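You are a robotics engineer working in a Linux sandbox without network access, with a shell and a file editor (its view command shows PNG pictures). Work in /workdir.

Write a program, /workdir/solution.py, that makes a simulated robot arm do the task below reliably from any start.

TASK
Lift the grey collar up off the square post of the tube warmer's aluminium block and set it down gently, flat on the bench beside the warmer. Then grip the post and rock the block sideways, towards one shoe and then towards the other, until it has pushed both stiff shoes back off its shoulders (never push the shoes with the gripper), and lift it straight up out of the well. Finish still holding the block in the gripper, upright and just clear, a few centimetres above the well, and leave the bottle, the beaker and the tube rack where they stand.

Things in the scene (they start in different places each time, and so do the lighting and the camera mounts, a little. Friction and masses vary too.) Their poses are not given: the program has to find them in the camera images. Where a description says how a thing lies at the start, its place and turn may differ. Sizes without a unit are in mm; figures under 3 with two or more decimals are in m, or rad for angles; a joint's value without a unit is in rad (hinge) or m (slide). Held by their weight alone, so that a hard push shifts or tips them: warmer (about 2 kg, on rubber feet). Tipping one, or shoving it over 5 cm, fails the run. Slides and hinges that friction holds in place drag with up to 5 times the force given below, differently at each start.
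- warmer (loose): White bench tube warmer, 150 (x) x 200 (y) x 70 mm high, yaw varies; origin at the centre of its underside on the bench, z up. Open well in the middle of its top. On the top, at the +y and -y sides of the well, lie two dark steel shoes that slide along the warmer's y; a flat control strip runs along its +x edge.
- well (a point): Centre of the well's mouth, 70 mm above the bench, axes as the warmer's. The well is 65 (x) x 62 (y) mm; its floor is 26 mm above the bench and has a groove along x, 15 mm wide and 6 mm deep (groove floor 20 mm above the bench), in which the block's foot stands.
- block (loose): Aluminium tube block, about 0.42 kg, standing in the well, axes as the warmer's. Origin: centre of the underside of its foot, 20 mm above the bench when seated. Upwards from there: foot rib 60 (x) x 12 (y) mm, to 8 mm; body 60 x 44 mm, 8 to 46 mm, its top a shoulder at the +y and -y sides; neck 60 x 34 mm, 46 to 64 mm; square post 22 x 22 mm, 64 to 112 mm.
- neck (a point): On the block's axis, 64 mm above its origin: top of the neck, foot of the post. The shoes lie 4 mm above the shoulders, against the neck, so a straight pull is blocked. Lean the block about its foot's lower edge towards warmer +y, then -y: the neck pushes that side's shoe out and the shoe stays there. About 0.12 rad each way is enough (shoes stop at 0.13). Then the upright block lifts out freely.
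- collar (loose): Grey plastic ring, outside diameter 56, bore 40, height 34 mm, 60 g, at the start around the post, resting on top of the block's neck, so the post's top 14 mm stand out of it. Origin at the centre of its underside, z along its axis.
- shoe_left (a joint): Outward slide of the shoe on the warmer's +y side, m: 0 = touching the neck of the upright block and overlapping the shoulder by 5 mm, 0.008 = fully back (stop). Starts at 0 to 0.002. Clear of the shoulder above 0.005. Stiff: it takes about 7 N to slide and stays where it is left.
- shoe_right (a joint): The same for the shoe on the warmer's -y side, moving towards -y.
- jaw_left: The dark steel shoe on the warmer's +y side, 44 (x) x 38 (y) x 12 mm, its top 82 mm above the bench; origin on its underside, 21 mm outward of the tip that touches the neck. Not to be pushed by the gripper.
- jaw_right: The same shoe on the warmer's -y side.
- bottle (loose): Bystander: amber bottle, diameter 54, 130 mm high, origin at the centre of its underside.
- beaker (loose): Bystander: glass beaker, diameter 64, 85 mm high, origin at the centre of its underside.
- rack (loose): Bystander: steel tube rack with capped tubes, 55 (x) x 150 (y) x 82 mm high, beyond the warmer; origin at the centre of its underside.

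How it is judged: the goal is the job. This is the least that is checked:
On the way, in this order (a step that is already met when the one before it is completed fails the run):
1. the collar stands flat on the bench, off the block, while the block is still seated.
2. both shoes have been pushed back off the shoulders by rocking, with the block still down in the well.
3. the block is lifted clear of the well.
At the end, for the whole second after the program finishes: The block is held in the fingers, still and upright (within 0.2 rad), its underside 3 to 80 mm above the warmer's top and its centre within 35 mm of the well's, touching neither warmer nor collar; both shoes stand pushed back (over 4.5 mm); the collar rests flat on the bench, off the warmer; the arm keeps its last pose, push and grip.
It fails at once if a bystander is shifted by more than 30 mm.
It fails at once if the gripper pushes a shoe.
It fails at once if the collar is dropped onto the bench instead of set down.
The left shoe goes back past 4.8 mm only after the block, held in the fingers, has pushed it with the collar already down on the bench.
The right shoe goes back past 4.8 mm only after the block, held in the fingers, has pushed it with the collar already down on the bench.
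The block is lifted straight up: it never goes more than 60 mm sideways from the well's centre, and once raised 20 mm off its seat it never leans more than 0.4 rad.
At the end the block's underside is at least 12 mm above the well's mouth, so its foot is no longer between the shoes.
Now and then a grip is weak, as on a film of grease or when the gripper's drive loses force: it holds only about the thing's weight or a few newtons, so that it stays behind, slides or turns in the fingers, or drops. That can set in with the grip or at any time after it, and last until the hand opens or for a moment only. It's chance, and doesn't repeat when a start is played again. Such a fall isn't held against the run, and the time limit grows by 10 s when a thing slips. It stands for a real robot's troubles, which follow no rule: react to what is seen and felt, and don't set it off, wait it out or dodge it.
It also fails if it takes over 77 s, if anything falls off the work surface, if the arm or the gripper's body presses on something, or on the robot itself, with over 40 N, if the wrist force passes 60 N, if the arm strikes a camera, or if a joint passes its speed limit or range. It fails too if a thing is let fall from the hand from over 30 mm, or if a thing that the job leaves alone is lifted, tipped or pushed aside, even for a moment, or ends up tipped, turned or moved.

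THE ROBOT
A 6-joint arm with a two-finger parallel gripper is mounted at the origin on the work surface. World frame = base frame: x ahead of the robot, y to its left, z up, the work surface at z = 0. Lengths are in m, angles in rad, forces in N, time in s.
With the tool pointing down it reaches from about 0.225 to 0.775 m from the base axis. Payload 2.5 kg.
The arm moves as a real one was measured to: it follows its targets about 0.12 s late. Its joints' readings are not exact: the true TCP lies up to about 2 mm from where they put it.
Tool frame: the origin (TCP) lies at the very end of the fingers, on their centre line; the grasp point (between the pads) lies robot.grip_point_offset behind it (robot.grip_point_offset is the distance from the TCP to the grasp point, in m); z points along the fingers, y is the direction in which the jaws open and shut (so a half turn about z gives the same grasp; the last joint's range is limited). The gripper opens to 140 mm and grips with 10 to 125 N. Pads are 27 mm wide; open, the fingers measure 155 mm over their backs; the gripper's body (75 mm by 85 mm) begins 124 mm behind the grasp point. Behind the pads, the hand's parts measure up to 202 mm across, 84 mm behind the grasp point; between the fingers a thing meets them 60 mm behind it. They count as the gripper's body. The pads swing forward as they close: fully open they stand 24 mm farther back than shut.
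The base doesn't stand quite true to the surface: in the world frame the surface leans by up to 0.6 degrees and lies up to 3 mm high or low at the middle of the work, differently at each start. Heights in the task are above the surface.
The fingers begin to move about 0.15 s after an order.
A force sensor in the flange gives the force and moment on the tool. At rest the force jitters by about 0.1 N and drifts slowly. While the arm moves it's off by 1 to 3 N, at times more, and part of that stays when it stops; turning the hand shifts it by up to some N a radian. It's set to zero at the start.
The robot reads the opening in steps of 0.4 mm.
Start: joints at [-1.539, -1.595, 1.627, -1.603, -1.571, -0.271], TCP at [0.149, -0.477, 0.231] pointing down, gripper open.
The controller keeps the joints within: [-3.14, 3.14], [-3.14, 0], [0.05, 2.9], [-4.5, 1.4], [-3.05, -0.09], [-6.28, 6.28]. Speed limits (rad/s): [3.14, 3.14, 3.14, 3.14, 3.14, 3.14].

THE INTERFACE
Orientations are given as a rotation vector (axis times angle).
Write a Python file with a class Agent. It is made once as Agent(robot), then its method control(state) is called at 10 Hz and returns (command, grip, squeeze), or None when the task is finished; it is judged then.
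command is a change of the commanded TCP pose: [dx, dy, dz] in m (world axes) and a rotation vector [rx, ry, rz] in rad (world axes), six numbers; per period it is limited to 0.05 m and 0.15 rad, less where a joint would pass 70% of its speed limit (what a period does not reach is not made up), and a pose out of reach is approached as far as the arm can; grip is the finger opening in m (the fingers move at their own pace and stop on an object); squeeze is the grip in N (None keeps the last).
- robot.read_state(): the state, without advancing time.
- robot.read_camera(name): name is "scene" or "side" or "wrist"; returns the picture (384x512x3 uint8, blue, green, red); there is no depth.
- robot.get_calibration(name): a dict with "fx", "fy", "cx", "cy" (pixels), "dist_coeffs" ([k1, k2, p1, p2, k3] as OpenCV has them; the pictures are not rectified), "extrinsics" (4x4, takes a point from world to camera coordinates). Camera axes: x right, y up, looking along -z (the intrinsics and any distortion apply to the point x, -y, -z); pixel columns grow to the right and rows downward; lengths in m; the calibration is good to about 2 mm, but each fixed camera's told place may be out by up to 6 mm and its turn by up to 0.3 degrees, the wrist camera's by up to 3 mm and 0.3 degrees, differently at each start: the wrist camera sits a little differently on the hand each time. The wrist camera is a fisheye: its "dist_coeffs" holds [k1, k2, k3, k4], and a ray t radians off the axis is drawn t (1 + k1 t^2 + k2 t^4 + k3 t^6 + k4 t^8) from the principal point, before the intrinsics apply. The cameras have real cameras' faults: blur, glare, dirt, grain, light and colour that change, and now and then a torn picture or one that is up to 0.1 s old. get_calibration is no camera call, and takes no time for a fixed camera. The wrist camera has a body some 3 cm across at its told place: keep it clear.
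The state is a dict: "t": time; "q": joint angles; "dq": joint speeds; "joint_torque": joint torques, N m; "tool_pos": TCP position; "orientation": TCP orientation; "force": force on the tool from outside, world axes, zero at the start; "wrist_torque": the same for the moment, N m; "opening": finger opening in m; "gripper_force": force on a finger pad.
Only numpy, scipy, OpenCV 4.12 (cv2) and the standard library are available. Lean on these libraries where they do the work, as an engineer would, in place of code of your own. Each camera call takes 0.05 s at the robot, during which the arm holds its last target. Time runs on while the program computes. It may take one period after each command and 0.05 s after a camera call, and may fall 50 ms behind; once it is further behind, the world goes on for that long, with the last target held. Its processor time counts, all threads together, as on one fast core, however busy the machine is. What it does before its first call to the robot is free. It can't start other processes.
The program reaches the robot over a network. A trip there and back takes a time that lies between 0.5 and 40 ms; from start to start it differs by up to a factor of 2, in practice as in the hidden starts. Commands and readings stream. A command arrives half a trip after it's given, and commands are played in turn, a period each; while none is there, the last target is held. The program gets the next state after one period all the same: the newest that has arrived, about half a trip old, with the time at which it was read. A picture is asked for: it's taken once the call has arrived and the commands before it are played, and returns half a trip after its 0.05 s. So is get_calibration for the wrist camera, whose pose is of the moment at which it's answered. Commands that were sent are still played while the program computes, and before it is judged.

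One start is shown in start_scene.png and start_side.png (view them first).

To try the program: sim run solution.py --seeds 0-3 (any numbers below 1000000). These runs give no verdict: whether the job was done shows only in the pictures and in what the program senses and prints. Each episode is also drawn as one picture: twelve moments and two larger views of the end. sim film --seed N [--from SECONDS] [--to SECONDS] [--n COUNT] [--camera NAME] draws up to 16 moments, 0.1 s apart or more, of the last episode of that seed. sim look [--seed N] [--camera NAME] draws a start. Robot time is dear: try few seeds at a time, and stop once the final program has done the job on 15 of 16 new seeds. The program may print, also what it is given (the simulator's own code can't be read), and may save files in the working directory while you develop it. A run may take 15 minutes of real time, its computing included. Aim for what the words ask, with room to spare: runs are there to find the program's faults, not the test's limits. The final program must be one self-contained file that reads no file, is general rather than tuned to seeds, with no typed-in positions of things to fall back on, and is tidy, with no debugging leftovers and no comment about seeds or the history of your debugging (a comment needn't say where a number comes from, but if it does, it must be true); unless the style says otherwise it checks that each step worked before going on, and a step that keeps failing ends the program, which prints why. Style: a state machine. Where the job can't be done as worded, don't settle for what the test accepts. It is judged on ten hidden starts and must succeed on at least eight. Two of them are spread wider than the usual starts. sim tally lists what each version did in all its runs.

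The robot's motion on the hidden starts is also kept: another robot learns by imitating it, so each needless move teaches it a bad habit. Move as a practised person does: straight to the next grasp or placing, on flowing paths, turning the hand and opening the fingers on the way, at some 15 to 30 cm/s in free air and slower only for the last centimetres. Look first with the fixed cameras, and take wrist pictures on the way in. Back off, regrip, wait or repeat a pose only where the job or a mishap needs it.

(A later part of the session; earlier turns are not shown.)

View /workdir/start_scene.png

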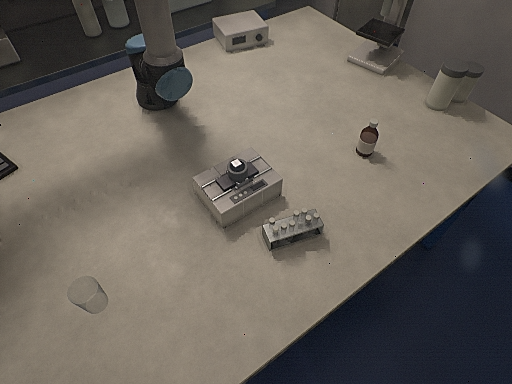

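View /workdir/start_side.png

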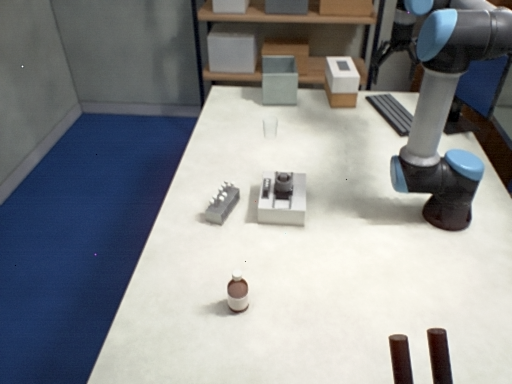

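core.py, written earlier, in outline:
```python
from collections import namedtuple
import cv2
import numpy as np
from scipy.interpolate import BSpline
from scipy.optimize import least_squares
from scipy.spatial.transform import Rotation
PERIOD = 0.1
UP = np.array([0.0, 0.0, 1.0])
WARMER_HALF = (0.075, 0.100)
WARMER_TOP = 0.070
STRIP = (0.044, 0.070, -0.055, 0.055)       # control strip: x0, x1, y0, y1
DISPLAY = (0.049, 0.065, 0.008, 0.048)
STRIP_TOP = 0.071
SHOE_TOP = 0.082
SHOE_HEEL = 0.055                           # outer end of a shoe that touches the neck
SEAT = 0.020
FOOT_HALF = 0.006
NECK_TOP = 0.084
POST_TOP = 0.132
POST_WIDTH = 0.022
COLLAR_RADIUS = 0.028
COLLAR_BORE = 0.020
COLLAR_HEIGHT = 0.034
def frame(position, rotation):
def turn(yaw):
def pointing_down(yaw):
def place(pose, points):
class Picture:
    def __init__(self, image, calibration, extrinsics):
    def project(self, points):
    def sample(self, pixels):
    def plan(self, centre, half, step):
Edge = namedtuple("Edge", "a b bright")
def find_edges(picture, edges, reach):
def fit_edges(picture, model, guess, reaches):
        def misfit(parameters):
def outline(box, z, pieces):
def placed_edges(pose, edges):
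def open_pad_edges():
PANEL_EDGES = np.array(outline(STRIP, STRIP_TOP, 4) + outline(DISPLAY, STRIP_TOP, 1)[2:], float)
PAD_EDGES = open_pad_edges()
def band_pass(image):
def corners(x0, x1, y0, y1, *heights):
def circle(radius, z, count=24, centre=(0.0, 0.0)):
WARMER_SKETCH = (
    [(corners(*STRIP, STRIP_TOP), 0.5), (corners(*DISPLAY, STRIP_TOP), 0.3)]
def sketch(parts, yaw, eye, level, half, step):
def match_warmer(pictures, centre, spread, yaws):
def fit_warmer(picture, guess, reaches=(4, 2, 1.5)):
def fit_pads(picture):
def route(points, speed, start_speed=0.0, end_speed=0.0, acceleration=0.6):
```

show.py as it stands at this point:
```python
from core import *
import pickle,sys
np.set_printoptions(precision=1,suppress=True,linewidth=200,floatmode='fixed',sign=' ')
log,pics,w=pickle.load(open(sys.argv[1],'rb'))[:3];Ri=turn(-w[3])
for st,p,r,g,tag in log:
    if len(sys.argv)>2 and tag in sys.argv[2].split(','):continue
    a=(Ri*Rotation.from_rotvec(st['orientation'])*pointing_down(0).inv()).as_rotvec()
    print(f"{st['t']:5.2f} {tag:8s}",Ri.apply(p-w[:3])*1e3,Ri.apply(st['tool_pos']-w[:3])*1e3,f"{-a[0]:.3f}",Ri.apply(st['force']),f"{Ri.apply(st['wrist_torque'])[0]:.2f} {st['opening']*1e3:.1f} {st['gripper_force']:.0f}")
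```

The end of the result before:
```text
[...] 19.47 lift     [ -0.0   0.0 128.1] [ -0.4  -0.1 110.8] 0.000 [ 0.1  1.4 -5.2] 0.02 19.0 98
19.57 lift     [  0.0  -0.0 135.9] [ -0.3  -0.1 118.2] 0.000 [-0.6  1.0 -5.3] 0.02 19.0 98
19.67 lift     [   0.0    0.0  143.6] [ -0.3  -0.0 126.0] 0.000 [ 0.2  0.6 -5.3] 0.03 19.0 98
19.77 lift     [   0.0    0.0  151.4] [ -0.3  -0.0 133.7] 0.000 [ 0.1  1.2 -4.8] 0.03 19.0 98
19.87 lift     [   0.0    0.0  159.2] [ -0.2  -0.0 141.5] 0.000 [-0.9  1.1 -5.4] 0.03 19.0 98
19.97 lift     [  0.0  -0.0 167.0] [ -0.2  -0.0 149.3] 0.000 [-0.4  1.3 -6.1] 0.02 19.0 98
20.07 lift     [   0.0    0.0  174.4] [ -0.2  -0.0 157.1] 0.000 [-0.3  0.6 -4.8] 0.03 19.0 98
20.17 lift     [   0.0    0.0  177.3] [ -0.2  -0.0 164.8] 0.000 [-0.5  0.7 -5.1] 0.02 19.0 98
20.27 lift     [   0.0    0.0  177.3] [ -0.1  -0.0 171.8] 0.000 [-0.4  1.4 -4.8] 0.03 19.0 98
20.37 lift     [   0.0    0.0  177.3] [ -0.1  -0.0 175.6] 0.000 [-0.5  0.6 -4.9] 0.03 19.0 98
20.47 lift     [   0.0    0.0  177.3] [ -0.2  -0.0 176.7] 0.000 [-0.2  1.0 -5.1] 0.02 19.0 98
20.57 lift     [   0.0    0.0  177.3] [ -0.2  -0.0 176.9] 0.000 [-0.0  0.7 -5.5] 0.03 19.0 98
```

View /workdir/pics/film_23_2.png

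```bash
cd /workdir; python3 - <<'E'
from core import *
import pickle,glob
rows=[]
for f in sorted(glob.glob('data/p2_*')):
    log,pics,w=pickle.load(open(f,'rb'));row=[]
    for tag,im,cal,E,st in pics:
        P=Picture(im,cal,E);q,s=fit_warmer(P,w,(6,3,1.5));print(tag,np.round((q-w)*1000,1),s)
        c=im[110:290,160:360].astype(float);c=np.clip(c/np.percentile(c,99)*255,0,255).astype(np.uint8)
        row.append(cv2.resize(c,None,fx=2,fy=2,interpolation=cv2.INTER_CUBIC))
    row=row[1:6]+[row[i] for i in(6,7,8,9,11)]
    rows+=[np.hstack(row[:5]),np.hstack(row[5:])]
cv2.imwrite('pics/m.png',np.vstack(rows))
E
for f in $(ls data/p2*|tail -2); do python3 show.py $f go,back,carry,pre,lift,press | awk 'NR%2==0'; done
```

View /workdir/pics/m.png

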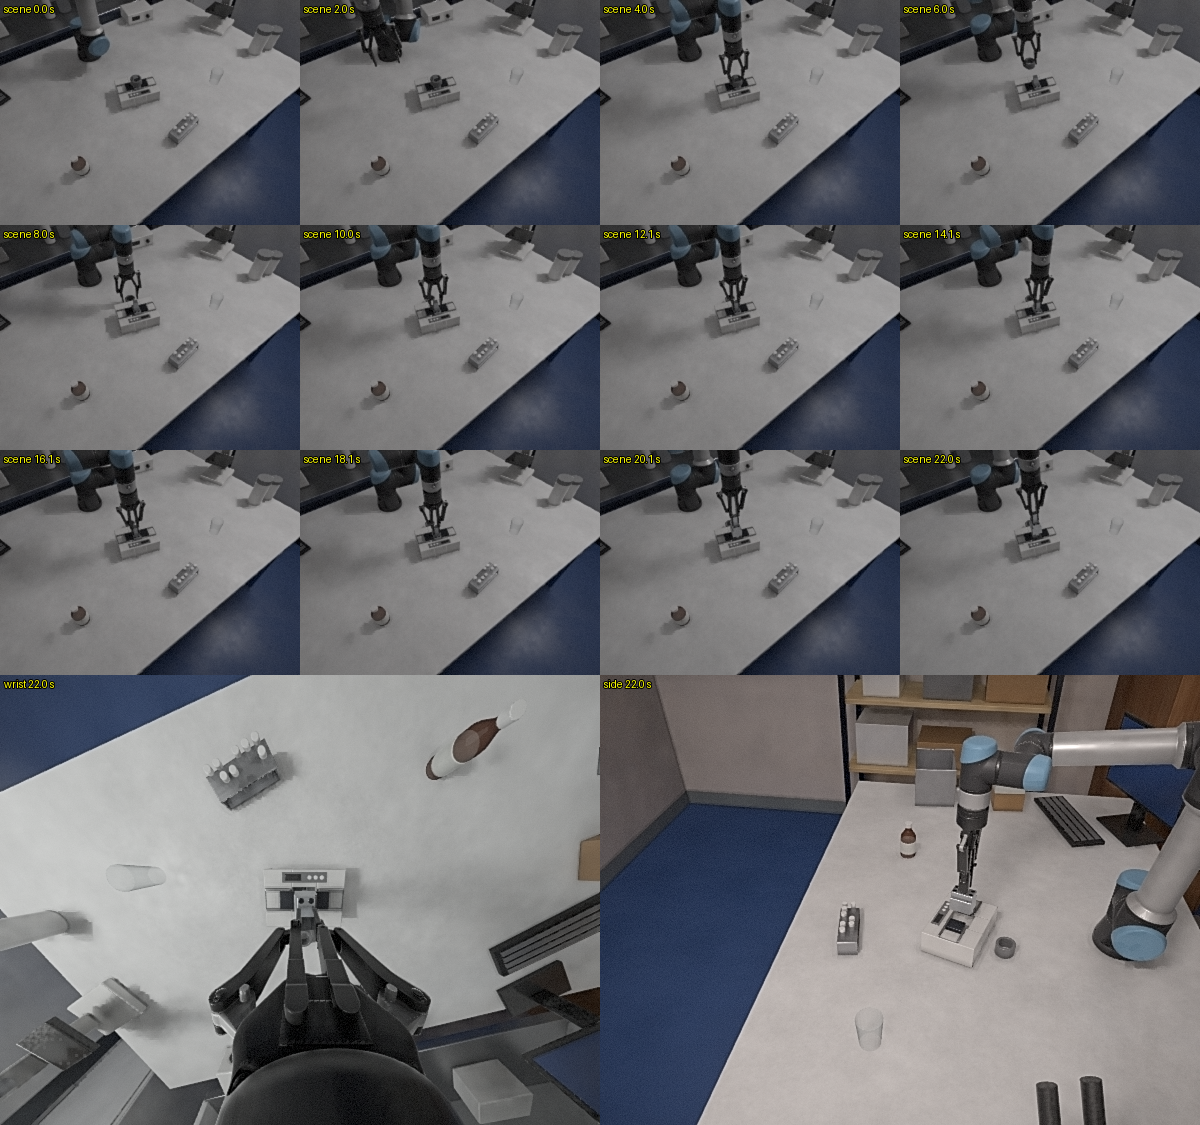

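```text
go [  1.    3.1 -15.9   4. ] 0.8125
gripc [ 0.  -0.   0.2  0.2] 1.0
carry [-0.1 -0.1  3.  -0.1] 1.0
open [-0.7  0.9  0.4 -0.4] 0.6875
back [ 0.   1.   3.4 -5.3] 1.0
pre [-0.   0.   0.1  0.2] 1.0
gripp [-0.3  0.  -0.1  1.5] 1.0
0.115 [-0.5  0.  -1.   1. ] 1.0
0.000 [-0.2  0.2 -0.3 -0.1] 1.0
-0.115 [-0.2 -0.2  0.4  1. ] 1.0
0.000 [-0.3  0.  -0.5 -0.2] 1.0
lift [ 0.2  0.1 -0.8  0.3] 1.0
go [ 1.5  3.5 -7.7 -3.8] 0.875
gripc [-0.   0.1  0.2 -0.7] 1.0
carry [-0.2  0.3  2.  -1.4] 1.0
open [ 4.2  1.3  2.2 15.3] 0.5625
back [-1.   1.   9.6 -4.5] 1.0
pre [-0.1  0.1  0.3 -0.6] 1.0
gripp [-0.2  0.1  0.3 -0.7] 1.0
0.115 [-0.4  0.2 -0.2  0.7] 1.0
0.000 [-0.3  0.1 -0.2  0.4] 1.0
-0.115 [-0.1 -0.3  0.2 -0.9] 0.875
0.000 [-0.4 -0.   0.  -1.6] 1.0
lift [ 0.1  0.4  0.8 -0.5] 1.0
go [  2.5   3.7 -11.9  -4.7] 1.0
gripc [ 0.  -0.1 -0.   1.2] 1.0
carry [0.2 0.4 1.5 0. ] 1.0
open [-0.6  1.5  0.4 -9. ] 0.5625
back [ 0.2  1.5  2.3 -7.7] 1.0
pre [-0.1  0.   0.  -0.8] 1.0
gripp [-0.1  0.  -0.1  0.1] 1.0
0.115 [-0.3  0.3 -0.9  0.4] 1.0
0.000 [-0.2  0.2 -0.2  0. ] 1.0
-0.115 [-0.3 -0.1  0.3 -0.2] 1.0
0.000 [-0.4  0.  -0.6  0.4] 1.0
lift [ 0.4  0.6 -0.9 -0.3] 1.0
 3.83 gripc    [  2.6   2.9  92.1] [  2.5   2.9  93.3] -0.000 [ 2.8  5.2 -1.0] 0.04 89.9 0
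 4.03 gripc    [  2.6   2.9  92.1] [  2.6   2.9  92.2] -0.000 [ 2.0  5.1  0.2] 0.05 57.4 0
 4.29 gripc    [  2.6   2.9  92.1] [  2.7   2.8  92.3] 0.000 [ 2.5  5.4  2.1] 0.12 54.5 16
 6.75 touch    [-135.0    0.0   11.1] [-135.1    0.1   14.6] -0.001 [ 2.7  4.6 -0.7] 0.04 54.5 16
 6.95 touch    [-135.0    0.0    9.1] [-135.0    0.1   11.3] -0.000 [ 2.9  5.1 -0.3] 0.02 54.5 16
 7.15 touch    [-135.0    0.0    7.1] [-135.0    0.0    9.3] -0.000 [ 2.7  4.8 -0.1] 0.03 54.5 16
 7.35 open     [-135.0    0.0    7.1] [-134.2   -0.6    8.4] 0.002 [-1.3  7.7 25.5] 1.38 54.5 18
 7.55 open     [-135.0    0.0    7.1] [-135.0   -0.0    7.2] 0.000 [ 2.2  4.9  0.2] 0.04 75.0 0
10.32 gripp    [  0.0   0.0  93.0] [  0.0   0.0  93.0] -0.000 [ 2.7  4.5  0.4] 0.04 45.1 0
10.53 gripp    [  0.0   0.0  93.0] [ 0.2 -0.2 93.4] 0.001 [ 2.7  4.9  3.9] 0.09 19.0 98
10.72 gripp    [  0.0   0.0  93.0] [ 0.2 -0.2 93.4] 0.001 [ 2.7  4.6  3.7] 0.03 19.0 98
10.93 gripp    [  0.0   0.0  93.0] [ 0.2 -0.2 93.4] 0.001 [ 2.8  4.6  4.0] 0.03 19.0 98
12.78 0.015    [  0.0   1.1  92.1] [ 0.6 -0.3 93.2] 0.002 [-0.1  6.3 15.6] 0.76 19.0 99
12.98 0.031    [-0.0  2.2 92.2] [  0.6   0.6  93.2] 0.015 [  0.9   5.4  14.5] 0.62 19.0 99
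13.18 0.046    [-0.0  3.3 92.2] [  0.6   1.8  93.3] 0.030 [  1.0   4.8  13.2] 0.18 19.0 99
13.38 0.061    [-0.0  4.4 92.2] [  0.6   2.2  93.3] 0.047 [ 2.8  0.2  9.8] -1.51 19.0 99
13.58 0.077    [-0.0  5.5 92.2] [  0.6   3.1  93.3] 0.062 [ 2.4 -1.1  9.2] -1.67 19.0 99
13.78 0.092    [-0.0  6.6 92.2] [  0.5   4.2  93.3] 0.078 [ 2.9 -1.1  8.3] -1.67 19.0 99
13.98 0.107    [-0.0  7.7 92.2] [  0.5   5.4  93.3] 0.093 [ 2.9 -0.8  8.5] -1.70 19.0 99
14.18 0.115    [-0.0  8.3 92.2] [  0.5   6.5  93.3] 0.108 [ 3.6 -1.6  8.4] -1.73 19.0 99
14.38 0.115    [-0.0  8.3 92.2] [  0.5   7.1  93.3] 0.117 [ 2.5 -1.3  7.8] -1.82 19.0 99
14.64 0.082    [  0.0   5.9  92.2] [  0.5   7.1  93.2] 0.115 [ 2.4  0.7  8.3] -1.58 19.0 99
14.84 0.049    [  0.0   3.6  92.2] [  0.5   5.4  93.2] 0.088 [ 2.7  3.4  9.9] -0.92 19.0 99
15.04 0.016    [-0.0  1.2 92.1] [  0.6   3.0  93.3] 0.055 [  2.1   2.9  10.6] -0.88 19.0 99
15.24 0.000    [  0.0   0.0  92.0] [  0.6   0.6  93.2] 0.023 [  2.4   3.0  11.2] -0.87 19.0 99
15.44 0.000    [  0.0   0.0  92.0] [ 0.6 -0.8 93.2] 0.004 [  2.2   2.8  12.9] -0.73 19.0 99
15.70 -0.015   [-0.0 -1.1 92.1] [ 0.7 -0.9 93.2] 0.001 [  2.1   2.5  11.5] -0.83 19.0 99
15.90 -0.031   [ 0.0 -2.2 92.2] [ 0.7 -1.3 93.2] -0.012 [  1.9   7.3  12.8] 0.59 19.0 99
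16.10 -0.046   [ 0.0 -3.3 92.2] [ 0.8 -1.8 93.2] -0.029 [  1.5  11.1  15.5] 2.20 19.0 99
16.30 -0.061   [ 0.0 -4.4 92.2] [ 0.8 -2.4 93.3] -0.045 [  2.0  14.6  16.1] 3.24 19.0 99
16.50 -0.077   [ 0.0 -5.5 92.2] [ 0.8 -3.4 93.3] -0.060 [  2.0  14.1  15.9] 3.33 19.0 99
16.70 -0.092   [ 0.0 -6.6 92.2] [ 0.8 -4.5 93.3] -0.076 [  1.9  14.2  16.0] 3.35 19.0 99
16.90 -0.107   [ 0.0 -7.7 92.2] [ 0.8 -5.6 93.3] -0.091 [  2.7  13.8  15.4] 3.34 19.0 99
17.10 -0.115   [ 0.0 -8.3 92.2] [ 0.8 -6.7 93.3] -0.107 [  2.5  13.9  15.4] 3.30 19.0 99
17.30 -0.115   [ 0.0 -8.3 92.2] [ 0.8 -7.4 93.2] -0.115 [  2.4  14.3  15.8] 3.41 19.0 99
17.57 -0.082   [-0.0 -5.9 92.2] [ 0.9 -7.3 93.3] -0.114 [  2.8  12.7  15.7] 3.16 19.0 99
17.77 -0.049   [-0.0 -3.6 92.2] [ 0.8 -6.1 93.2] -0.085 [  2.7   7.8  13.2] 1.39 19.0 99
17.97 -0.016   [ 0.0 -1.2 92.1] [ 0.8 -3.8 93.2] -0.052 [  3.0   7.4  13.0] 1.28 19.0 99
18.17 0.000    [  0.0   0.0  92.0] [ 0.8 -1.5 93.2] -0.019 [  2.6   6.9  13.9] 1.16 19.0 99
18.37 0.000    [  0.0   0.0  92.0] [ 0.9 -0.1 93.2] -0.000 [  3.3   6.6  14.1] 1.03 19.0 99
 3.78 gripc    [  1.0   4.5  89.8] [  0.9   4.4  91.2] 0.000 [-3.7 -3.0 -0.3] -0.08 89.9 0
 3.98 gripc    [  1.0   4.5  89.8] [  1.0   4.4  89.8] 0.000 [-3.4 -7.2  0.4] -0.86 59.3 0
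 4.25 gripc    [  1.0   4.5  89.8] [  1.1   4.5  90.0] -0.000 [-4.2 -2.2  2.0] -0.03 55.6 15
 6.71 touch    [-135.0   -0.0    8.8] [-135.1   -0.0   12.6] 0.000 [-3.6 -2.0 -0.9] -0.05 55.6 15
 6.91 touch    [-135.0   -0.0    6.8] [-135.1   -0.0    9.1] -0.000 [-4.6 -2.3 -0.3] -0.07 55.6 15
 7.11 touch    [-135.0   -0.0    4.8] [-135.1   -0.0    7.1] 0.000 [-4.6 -2.3 -0.5] -0.08 55.6 15
 7.31 open     [-135.0   -0.0    3.8] [-134.6    0.0    5.5] -0.000 [-6.3 -3.0 14.0] 0.01 55.6 16
 7.51 open     [-135.0   -0.0    3.8] [-134.2    0.1    4.8] -0.000 [-4.2 -2.1 -0.6] -0.07 61.2 0
10.34 gripp    [  0.0   0.0  93.0] [-0.0  0.0 93.0] -0.000 [-3.5 -2.7  0.1] -0.08 45.1 0
10.61 gripp    [  0.0   0.0  93.0] [ 0.0 -0.0 93.0] -0.000 [-3.6 -2.8 -0.0] -0.08 39.2 0
10.81 gripp    [  0.0   0.0  93.0] [ 0.2 -0.0 93.4] 0.000 [-4.3 -2.7  4.3] -0.14 19.0 98
11.01 gripp    [  0.0   0.0  93.0] [ 0.2 -0.0 93.4] 0.000 [-4.3 -2.7  4.1] -0.14 19.0 98
12.87 0.008    [-0.0  0.6 92.0] [ 0.5 -0.0 93.2] 0.000 [-8.3 -3.0 14.6] -0.28 19.0 99
13.07 0.023    [  0.0   1.7  92.1] [  0.4   0.5  93.2] 0.006 [-7.5 -2.5 14.2] -0.17 19.0 99
13.27 0.038    [-0.0  2.8 92.2] [  0.6   0.9  93.2] 0.022 [-6.2 -8.0 11.8] -1.73 19.0 99
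13.47 0.054    [-0.0  3.9 92.2] [  0.7   1.6  93.3] 0.038 [ -6.2 -10.0  11.4] -2.41 19.0 99
13.67 0.069    [-0.0  5.0 92.2] [  0.7   2.6  93.3] 0.053 [ -4.9 -10.1  10.6] -2.39 19.0 99
13.87 0.084    [-0.0  6.1 92.2] [  0.7   3.8  93.3] 0.068 [-5.3 -9.9 10.7] -2.36 19.0 99
14.07 0.100    [-0.0  7.2 92.2] [  0.7   4.9  93.3] 0.084 [-5.2 -9.5 10.0] -2.36 19.0 99
14.27 0.115    [  0.0   8.3  92.2] [  0.7   6.0  93.3] 0.099 [ -5.1 -10.3   9.5] -2.37 19.0 99
14.47 0.115    [  0.0   8.3  92.2] [  0.7   7.0  93.2] 0.114 [ -4.4 -10.6   9.8] -2.55 19.0 99
14.67 0.099    [-0.0  7.1 92.2] [  0.7   7.2  93.2] 0.117 [ -4.3 -10.9   9.7] -2.50 19.0 99
14.93 0.066    [-0.0  4.7 92.2] [  0.7   6.7  93.2] 0.103 [-3.7 -5.7  9.0] -1.45 19.0 99
15.13 0.033    [-0.0  2.4 92.2] [  0.7   4.5  93.3] 0.072 [-5.1 -5.9 10.3] -1.53 19.0 99
15.33 0.000    [  0.0   0.0  92.0] [  0.7   2.1  93.3] 0.039 [-4.6 -5.8 10.9] -1.59 19.0 99
15.53 0.000    [  0.0   0.0  92.0] [ 0.8 -0.2 93.2] 0.008 [-4.9 -6.5 12.0] -1.46 19.0 99
15.73 -0.008   [ 0.0 -0.6 92.0] [ 0.8 -0.7 93.2] 0.002 [-4.1 -5.9 12.0] -1.63 19.0 99
16.00 -0.023   [-0.0 -1.7 92.1] [ 0.8 -1.0 93.2] -0.005 [-3.9 -5.2 11.5] -1.41 19.0 99
16.20 -0.038   [ 0.0 -2.8 92.2] [ 0.8 -2.0 93.3] -0.020 [-3.9 -5.5 10.8] -1.36 19.0 99
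16.40 -0.054   [ 0.0 -3.9 92.2] [ 0.8 -2.8 93.3] -0.036 [-4.4 -2.9 10.9] -0.32 19.0 99
16.60 -0.069   [ 0.0 -5.0 92.2] [ 0.8 -3.3 93.3] -0.052 [-3.5  1.7 10.6] 1.14 19.0 99
16.80 -0.084   [ 0.0 -6.1 92.2] [ 0.7 -3.7 93.4] -0.069 [-3.2  5.2  9.9] 2.22 19.0 99
17.00 -0.100   [ 0.0 -7.2 92.2] [ 0.7 -4.8 93.4] -0.084 [-3.0  4.3 10.3] 2.16 19.0 99
17.20 -0.115   [-0.0 -8.3 92.2] [ 0.7 -6.0 93.4] -0.099 [-3.2  4.5 10.1] 2.16 19.0 99
17.40 -0.115   [-0.0 -8.3 92.2] [ 0.7 -7.0 93.3] -0.114 [-3.5  4.1 10.2] 2.24 19.0 99
17.60 -0.099   [ 0.0 -7.1 92.2] [ 0.7 -7.2 93.4] -0.117 [-3.3  3.6  9.6] 2.15 19.0 99
17.87 -0.066   [ 0.0 -4.7 92.2] [ 0.7 -6.8 93.3] -0.103 [-3.9  0.4 10.3] 1.36 19.0 99
18.07 -0.033   [ 0.0 -2.4 92.2] [ 0.7 -4.5 93.4] -0.072 [-4.0  1.4 11.2] 1.40 19.0 99
18.27 0.000    [  0.0   0.0  92.0] [ 0.7 -2.1 93.3] -0.039 [-4.0  0.6 10.6] 1.43 19.0 99
18.47 0.000    [  0.0   0.0  92.0] [  0.7   0.2  93.2] -0.008 [-3.4  0.5 11.4] 1.18 19.0 99
```

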